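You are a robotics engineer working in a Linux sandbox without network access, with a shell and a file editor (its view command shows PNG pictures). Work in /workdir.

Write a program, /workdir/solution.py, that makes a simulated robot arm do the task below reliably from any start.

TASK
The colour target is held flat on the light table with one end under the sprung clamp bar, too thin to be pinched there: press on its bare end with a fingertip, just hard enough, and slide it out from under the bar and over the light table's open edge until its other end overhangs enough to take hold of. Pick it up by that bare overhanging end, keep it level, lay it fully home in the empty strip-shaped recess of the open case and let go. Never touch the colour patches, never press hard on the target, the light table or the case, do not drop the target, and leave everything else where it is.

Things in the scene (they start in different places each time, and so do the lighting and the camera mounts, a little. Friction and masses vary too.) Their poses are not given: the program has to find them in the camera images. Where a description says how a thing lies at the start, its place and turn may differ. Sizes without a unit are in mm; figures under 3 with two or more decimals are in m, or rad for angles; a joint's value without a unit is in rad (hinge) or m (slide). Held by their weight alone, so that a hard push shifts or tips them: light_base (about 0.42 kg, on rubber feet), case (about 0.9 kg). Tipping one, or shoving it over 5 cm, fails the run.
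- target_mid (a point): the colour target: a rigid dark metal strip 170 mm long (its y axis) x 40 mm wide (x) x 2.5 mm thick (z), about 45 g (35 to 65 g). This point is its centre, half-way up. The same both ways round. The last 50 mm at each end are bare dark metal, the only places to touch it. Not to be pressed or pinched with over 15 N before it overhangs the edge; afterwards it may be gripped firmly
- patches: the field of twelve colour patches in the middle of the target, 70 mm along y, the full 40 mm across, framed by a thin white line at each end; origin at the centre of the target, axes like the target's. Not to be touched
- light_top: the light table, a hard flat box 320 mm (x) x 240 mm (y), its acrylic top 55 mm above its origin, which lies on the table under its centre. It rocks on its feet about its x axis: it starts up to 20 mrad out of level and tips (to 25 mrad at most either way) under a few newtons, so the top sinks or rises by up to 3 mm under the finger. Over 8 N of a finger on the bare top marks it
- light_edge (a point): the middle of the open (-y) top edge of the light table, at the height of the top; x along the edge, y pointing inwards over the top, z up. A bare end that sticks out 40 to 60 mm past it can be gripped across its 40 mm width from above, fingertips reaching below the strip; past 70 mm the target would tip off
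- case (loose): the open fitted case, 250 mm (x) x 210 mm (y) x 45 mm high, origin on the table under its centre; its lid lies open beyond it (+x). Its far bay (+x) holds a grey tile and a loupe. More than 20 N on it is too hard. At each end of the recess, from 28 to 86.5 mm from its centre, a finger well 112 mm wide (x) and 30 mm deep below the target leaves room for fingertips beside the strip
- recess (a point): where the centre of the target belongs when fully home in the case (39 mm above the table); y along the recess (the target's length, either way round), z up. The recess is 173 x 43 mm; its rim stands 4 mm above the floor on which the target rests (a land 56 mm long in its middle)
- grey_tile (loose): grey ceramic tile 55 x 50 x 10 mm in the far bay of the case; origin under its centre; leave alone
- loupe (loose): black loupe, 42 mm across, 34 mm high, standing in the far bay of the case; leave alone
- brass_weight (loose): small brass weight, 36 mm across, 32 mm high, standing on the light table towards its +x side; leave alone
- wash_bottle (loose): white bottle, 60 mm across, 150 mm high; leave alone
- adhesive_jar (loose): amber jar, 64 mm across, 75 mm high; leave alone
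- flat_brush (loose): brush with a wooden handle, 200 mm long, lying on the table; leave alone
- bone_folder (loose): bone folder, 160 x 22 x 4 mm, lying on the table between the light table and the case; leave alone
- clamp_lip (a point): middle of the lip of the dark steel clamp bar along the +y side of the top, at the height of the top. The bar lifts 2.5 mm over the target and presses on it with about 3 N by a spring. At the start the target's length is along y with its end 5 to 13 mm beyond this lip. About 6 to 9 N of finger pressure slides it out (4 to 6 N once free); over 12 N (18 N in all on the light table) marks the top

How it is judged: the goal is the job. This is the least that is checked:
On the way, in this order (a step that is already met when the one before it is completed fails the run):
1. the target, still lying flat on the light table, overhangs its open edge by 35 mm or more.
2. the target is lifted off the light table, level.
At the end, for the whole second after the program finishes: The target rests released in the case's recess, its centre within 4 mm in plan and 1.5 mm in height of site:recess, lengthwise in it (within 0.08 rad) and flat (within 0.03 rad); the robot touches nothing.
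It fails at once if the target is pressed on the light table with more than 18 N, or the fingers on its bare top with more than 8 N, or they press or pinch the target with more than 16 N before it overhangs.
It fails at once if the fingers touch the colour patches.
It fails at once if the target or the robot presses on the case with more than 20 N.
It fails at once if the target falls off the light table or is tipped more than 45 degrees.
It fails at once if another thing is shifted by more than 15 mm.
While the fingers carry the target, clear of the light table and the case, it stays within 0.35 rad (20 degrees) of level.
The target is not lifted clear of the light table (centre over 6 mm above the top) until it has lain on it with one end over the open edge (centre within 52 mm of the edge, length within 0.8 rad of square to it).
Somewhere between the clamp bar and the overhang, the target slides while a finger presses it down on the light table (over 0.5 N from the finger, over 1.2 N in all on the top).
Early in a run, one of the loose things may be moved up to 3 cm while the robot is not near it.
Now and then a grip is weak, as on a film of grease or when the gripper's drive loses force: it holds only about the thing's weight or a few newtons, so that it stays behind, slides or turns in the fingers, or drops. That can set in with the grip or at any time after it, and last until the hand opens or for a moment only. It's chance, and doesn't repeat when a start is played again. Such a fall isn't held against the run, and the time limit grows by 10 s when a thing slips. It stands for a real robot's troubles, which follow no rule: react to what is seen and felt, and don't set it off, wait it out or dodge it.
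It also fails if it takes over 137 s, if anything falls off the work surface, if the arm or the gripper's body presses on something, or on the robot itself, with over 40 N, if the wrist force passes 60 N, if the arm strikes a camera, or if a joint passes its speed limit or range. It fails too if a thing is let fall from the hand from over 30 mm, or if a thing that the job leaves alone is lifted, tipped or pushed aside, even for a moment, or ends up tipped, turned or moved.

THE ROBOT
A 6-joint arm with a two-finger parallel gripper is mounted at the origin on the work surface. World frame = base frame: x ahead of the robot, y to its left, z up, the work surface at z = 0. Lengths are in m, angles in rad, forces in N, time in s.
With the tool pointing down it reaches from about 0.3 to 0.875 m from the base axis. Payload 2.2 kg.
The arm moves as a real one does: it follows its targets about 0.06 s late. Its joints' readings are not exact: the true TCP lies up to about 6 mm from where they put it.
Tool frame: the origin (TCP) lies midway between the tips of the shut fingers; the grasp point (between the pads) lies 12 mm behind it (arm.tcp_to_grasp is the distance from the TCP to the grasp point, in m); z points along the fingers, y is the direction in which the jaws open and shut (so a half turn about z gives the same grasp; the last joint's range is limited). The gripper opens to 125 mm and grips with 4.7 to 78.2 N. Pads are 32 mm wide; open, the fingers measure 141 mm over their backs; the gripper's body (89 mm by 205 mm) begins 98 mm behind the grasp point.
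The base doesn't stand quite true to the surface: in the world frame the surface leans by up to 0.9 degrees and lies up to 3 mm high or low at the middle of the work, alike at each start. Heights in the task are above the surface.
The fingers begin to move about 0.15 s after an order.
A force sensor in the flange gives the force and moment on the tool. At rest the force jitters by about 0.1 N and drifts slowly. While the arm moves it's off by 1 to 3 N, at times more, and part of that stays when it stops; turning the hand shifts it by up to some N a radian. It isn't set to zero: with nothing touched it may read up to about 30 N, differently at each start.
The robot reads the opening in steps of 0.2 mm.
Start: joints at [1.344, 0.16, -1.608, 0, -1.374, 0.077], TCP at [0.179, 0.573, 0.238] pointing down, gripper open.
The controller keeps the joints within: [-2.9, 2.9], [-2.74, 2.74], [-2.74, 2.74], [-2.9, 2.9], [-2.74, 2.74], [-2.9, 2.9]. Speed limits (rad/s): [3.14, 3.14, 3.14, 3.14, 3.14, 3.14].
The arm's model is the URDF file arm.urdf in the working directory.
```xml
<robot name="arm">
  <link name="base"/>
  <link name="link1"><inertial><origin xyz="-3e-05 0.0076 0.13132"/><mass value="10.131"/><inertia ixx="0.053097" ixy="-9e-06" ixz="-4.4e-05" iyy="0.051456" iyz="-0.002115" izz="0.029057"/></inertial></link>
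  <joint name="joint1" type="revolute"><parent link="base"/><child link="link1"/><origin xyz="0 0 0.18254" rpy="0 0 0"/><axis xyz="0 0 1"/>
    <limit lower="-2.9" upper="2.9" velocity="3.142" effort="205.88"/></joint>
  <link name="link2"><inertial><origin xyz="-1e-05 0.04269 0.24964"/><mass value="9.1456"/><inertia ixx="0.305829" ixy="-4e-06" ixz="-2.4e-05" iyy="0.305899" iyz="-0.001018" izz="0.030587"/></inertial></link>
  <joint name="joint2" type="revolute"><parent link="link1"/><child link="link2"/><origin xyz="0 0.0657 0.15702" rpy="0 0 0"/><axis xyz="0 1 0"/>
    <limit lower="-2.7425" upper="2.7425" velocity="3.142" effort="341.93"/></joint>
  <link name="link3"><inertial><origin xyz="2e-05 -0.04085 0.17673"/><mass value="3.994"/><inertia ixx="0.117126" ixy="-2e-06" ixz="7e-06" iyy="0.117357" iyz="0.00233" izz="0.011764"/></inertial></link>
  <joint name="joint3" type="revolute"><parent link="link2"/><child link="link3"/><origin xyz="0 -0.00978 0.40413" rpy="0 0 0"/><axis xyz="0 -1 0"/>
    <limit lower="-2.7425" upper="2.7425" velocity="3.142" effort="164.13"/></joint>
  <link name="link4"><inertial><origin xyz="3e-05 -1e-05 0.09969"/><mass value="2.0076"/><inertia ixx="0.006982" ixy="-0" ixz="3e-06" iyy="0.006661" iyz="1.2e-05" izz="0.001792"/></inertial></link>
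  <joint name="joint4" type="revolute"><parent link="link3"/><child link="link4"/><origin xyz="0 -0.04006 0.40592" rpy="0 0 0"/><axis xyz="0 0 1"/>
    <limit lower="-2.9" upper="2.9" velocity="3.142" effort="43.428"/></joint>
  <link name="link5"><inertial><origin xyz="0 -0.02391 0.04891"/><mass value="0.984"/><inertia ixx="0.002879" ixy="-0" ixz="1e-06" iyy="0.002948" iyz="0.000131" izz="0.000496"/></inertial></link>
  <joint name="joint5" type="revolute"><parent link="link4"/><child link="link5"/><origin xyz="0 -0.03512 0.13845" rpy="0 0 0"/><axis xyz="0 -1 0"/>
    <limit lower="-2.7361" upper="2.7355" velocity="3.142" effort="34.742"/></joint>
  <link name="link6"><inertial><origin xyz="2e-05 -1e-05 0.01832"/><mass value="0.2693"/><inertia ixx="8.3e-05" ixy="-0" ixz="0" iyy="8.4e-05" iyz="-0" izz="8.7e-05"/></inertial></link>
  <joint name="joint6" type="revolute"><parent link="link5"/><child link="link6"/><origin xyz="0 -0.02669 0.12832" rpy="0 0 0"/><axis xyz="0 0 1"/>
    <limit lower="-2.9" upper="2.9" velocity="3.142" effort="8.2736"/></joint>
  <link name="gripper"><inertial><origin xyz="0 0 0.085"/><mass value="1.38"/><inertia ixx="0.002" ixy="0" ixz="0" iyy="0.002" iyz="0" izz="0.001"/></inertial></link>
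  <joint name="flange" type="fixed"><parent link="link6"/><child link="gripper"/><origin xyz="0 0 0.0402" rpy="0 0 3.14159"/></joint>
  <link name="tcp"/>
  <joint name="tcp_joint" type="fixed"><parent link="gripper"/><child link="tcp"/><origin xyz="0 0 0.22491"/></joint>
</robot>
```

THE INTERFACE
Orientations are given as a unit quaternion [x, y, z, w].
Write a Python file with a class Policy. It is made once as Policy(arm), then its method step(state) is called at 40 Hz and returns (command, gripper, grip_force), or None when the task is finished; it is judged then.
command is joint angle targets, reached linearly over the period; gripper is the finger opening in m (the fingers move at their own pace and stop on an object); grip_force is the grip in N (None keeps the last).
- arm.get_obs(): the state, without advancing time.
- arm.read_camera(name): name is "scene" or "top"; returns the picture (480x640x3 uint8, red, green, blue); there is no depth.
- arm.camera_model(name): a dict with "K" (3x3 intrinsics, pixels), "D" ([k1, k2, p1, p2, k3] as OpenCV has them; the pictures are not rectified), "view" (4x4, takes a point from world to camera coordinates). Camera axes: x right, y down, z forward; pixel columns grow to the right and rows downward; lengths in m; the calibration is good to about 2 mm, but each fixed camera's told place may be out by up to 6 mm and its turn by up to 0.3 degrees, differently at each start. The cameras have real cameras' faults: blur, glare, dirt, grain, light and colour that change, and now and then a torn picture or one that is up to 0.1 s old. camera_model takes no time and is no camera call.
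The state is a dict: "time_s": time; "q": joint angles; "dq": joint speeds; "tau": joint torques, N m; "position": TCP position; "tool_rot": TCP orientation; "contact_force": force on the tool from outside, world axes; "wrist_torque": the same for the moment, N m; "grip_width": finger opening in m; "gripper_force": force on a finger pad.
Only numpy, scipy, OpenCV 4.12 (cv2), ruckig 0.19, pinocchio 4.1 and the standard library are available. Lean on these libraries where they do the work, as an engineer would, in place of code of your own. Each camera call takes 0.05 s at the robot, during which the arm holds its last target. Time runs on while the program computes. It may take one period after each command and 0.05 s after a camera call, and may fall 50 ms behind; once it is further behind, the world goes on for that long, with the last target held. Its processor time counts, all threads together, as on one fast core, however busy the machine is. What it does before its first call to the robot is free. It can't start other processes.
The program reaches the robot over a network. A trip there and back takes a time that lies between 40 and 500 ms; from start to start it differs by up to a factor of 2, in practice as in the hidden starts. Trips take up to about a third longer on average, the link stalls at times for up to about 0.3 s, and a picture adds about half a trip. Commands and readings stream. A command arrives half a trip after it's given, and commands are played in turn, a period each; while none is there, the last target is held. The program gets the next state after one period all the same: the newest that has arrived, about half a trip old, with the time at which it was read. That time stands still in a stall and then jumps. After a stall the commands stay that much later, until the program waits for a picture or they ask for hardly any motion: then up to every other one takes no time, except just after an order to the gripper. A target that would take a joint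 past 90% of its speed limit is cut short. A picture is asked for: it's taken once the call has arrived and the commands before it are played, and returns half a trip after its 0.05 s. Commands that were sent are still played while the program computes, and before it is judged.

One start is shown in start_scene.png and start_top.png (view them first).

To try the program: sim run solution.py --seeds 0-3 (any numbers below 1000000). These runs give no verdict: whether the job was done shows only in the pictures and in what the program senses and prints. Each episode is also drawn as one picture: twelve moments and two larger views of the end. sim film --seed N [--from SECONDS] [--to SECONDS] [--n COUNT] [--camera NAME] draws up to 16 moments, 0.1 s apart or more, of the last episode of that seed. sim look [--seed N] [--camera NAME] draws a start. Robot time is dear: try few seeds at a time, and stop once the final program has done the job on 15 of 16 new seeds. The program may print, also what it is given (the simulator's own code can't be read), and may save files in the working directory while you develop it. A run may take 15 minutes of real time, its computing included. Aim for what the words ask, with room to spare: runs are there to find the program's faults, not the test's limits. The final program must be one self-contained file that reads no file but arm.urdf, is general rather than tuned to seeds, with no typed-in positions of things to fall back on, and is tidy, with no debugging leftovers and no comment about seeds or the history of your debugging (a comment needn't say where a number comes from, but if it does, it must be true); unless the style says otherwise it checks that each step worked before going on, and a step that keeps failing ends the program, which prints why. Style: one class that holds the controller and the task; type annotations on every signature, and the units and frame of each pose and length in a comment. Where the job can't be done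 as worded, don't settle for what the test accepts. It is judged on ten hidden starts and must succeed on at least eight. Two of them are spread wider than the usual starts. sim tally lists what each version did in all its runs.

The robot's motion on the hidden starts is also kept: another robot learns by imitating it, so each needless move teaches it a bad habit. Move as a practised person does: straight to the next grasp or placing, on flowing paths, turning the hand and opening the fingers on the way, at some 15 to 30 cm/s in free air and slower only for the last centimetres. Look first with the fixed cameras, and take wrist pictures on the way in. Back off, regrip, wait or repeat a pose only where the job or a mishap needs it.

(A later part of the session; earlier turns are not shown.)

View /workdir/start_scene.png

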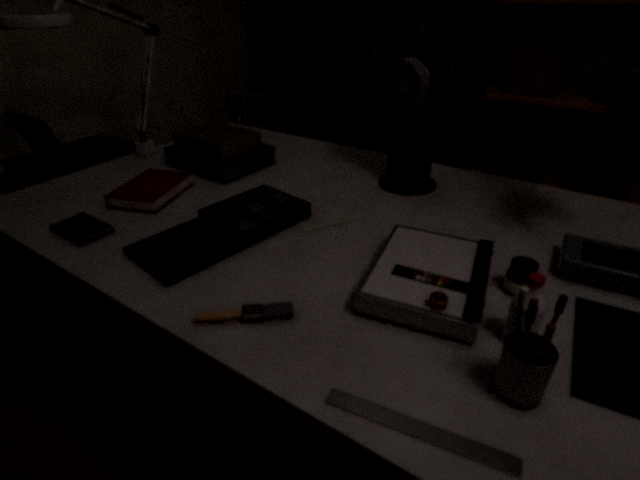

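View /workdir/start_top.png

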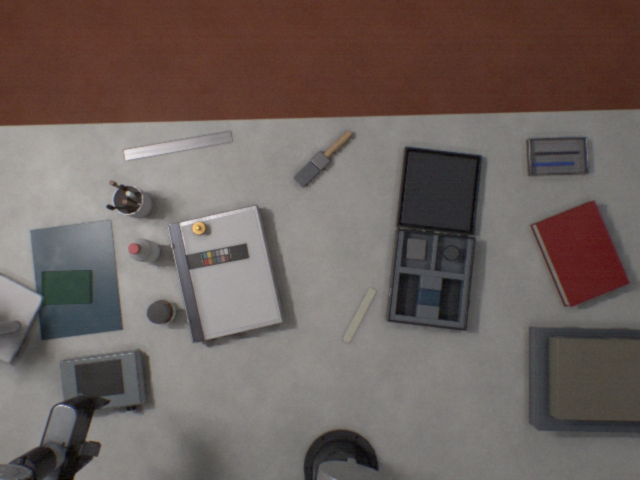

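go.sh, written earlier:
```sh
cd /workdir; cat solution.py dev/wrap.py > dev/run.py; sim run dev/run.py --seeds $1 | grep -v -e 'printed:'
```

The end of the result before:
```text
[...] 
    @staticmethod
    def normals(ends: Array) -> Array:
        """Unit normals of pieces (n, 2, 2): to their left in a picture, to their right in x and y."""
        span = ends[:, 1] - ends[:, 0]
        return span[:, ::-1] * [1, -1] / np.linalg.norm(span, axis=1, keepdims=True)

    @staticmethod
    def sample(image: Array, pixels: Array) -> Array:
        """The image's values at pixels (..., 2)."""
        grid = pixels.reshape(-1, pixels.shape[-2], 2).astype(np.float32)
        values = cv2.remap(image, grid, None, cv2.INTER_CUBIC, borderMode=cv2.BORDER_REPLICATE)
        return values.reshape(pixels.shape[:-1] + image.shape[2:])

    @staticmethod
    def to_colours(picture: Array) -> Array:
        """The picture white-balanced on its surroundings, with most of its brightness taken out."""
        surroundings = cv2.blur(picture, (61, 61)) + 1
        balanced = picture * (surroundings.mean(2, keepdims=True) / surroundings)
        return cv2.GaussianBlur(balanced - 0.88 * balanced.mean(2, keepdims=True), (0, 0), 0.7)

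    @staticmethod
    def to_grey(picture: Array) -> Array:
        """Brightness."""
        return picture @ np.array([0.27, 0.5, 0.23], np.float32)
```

View /workdir/pics/look_110.png

```bash
cd /workdir && cat dev/t1.py; cat dev/wrap.py; ls data | tail -5; cp solution.py dev/v18.py; bash dev/go.sh 7011
```

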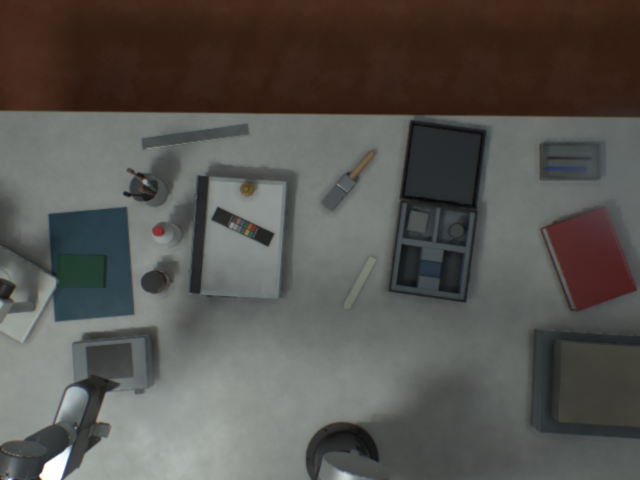

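```text
import sys,time;sys.path[:0]=['dev','.']
from geo import *
import solution as S
from scipy.spatial.transform import Rotation as Rot
np.set_printoptions(precision=4,suppress=True,linewidth=200)
class A:
    def __init__(s,D):s.D=D
    def camera_model(s,c):return s.D['cam'][c]
    def get_obs(s): return s.D['pics'][0][2]
def draw(P,name,im,items,c,w=60,k=4):
    u=P.project(name,c[:3]).round().astype(int)
    a=cv2.getRectSubPix(im,(2*w+1,2*w+1),tuple(map(float,u)))[...,::-1].astype(np.float32)
    a=cv2.resize((a/a.max())**.7*255,None,fx=k,fy=k,interpolation=cv2.INTER_CUBIC).clip(0,255).astype(np.uint8)
    for o,p in items:
        for e in (P.project(name,P.place(p,o))-u+w+.5)*k-.5: cv2.circle(a,tuple((e.mean(0)*16).astype(int).tolist()),20,(0,0,255),-1,cv2.LINE_AA,4)
    return a
if __name__=='__main__':
  T=[]
  for D in load():
    P=S.Policy(A(D))
    for c,im,o,q in D['pics'][:3][::-1]:
      if c=='top':
        g=P.to_grey(im);t0=time.process_time();t,l,q1=P.find_target(g);t1=time.process_time();r,q2=P.find_case(g);t2=time.process_time()
        print(t,l,round(q1,2),P.relative(l,P.place(t,[0,.085,0]))[:2],r,round(q2,2),round(t1-t0,2),round(t2-t1,2))
    im2=D['pics'][1][1];g=P.to_grey(im2);e=P.target_outline('scene',t,True)
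    s=P.search('scene',g,e,t,(.04,.04),.06,.002);s,q=P.fit('scene',g,e,s);print('   scene',s-t,q)
    T.append(np.hstack([draw(P,'top',im,[(P.target_outline('top',t,True),t),(P.bar_outline(),l)],t,65,3),draw(P,'top',im,[(P.case_outline(),r)],r,65,3),draw(P,'scene',im2,[(e,s)],s,65,3)]))
    if len(D['pics'])>5:
      for i in(10,12):
        c,imf,o,q=D['pics'][i];h=np.r_[P.base_from_table.actInv(o['position']),0 if i==10 else 1.57];f,q=P.find_fingers(P.to_grey(imf),h);print('finger',f-h,q)
  cv2.imwrite('dev/v.png',np.hstack([np.vstack(T[:4]),np.vstack(T[4:])]))

import pickle as _pk
np.set_printoptions(precision=1,suppress=True,linewidth=200)
_P=Policy
class Policy(_P):
    def __init__(s,arm):
        s._log=[];s._pics=[];s._cam={c:arm.camera_model(c) for c in('top','scene')}
        s._id=int(abs(s._cam['top']['view'][0,3])*1e6)%100000
        print('id',s._id)
        super().__init__(arm)
    def T(s): return '%.1f'%s.state['time_s']
    def picture(s,name):
        raw=s.arm.read_camera; keep=[]
        class Arm:
            def read_camera(a,n): keep.append(raw(n)); return keep[0]
            def get_obs(a): return arm.get_obs()
        arm=s.arm; s.arm=Arm(); im=super().picture(name); s.arm=arm
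        s._pics.append((name,keep[0],s.state,s.goal.copy())); return im
    def survey(s):
        super().survey(); print(s.T(),'target',s.target*1e3,'recess',s.recess*1e3,'tuck %.1f'%(s.tuck()*1e3))
    def find_fingers(s,*a):
        r=super().find_fingers(*a); s._fq=r[1]; return r
    def find_rocked_target(s,*a):
        r=super().find_rocked_target(*a); e=s.target+s.target_shift(); s._oq=r[2]; s._od=np.r_[s.relative(e,r[0])[:2],r[0][3]-e[3],r[1]]; return r
    def sight_fingers(s):
        yield from super().sight_fingers(); print(s.T(),'offs',s.offset['top'][:2]*1e3,s.offset['scene'][:2]*1e3,'pitch %.0f q %.2f %.2f'%(s.pitch*1e3,s._oq,s._fq))
    def creep(s,floor,felt,most):
        r=yield from super().creep(floor,felt,most); print(s.T(),'creep',r,'z %.1f above floor %.1f'%(s.hand()[2]*1e3,(s.hand()[2]-floor)*1e3)); return r
    def drag(s,l,e):
        F=[];g=super().drag(l,e)
        try:
            while True: next(g); F.append(s.pressure()); yield
        except StopIteration as x:
            print(s.T(),'drag',x.value,'F min/med/max',np.percentile(F or [0],[0,50,100])); return x.value
    def look_for_slip(s):
        r=super().look_for_slip(); print(s.T(),'slip',s._od*1e3,'q %.2f over %.1f'%(s._oq,s.overhang()*1e3)); return r
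    def find_patches(s,*a):
        r=super().find_patches(*a); s._m=r[1]; s._pd=np.r_[s.relative(a[2],r[0])[:2],r[0][3]-a[2][3]]; return r
    def displacement(s,p,h):
        r=super().displacement(p,h); print(s.T(),'lag',None if r is None else r*1e3,s._pd*1e3,'m %.2f w %.1f depth %.1f'%(s._m,s.state['grip_width']*1e3,s.depth*1e3)); return r
    def sight_held_target(s,resting):
        r=super().sight_held_target(resting)
        if r is not None: print(s.T(),'held',s._pd*1e3,'m %.2f'%s._m,'off',np.r_[s.relative(s.recess,r)[:2],r[3]-s.recess[3]]*1e3,'excess %.1f F %.1f'%((s.hand()[2]-SEAT_HEIGHT+s.depth)*1e3,s.pressure()))
        else: print(s.T(),'held none m %.2f'%s._m)
        return r
    def seen_home(s,t):
        r=super().seen_home(t); print(s.T(),'home?',r,s._pd*1e3,'m %.2f'%s._m); return r
    def find_again(s,other_end):
        yield from super().find_again(other_end); print(s.T(),'found',s.target*1e3,'pitch %.2f'%s.pitch)
    def inject(s,names): pass
    def step(s,st):
        try: r=super().step(st)
        except Exception:
            import traceback; print(traceback.format_exc()); r=None
        g=s.task;names=[]
        while g is not None and hasattr(g,'gi_code'): names.append(g.gi_code.co_name); g=g.gi_yieldfrom
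        if r is not None: r=s.inject(names) or r
        s._log.append((st,s.goal.copy(),'/'.join(names),s.hand(),s.opening))
        if r is None: _pk.dump(dict(cam=s._cam,log=s._log,pics=s._pics),open('/workdir/data/r_%05d.pkl'%s._id,'wb'))
        return r
r_69953.pkl
r_70865.pkl
r_71532.pkl
r_74958.pkl
r_76882.pkl
seed 7011: ran (4.59 s, 0.72 s of it while the program computed)
  peaks (forces smoothed over 0.04 s; joint_speed as a share of its limit): {'wrist_N': 0.84, 'joint_speed': 0.0}
    id 66248
    Stopped: the top camera does not show the clamped target and the open case
1 run
```

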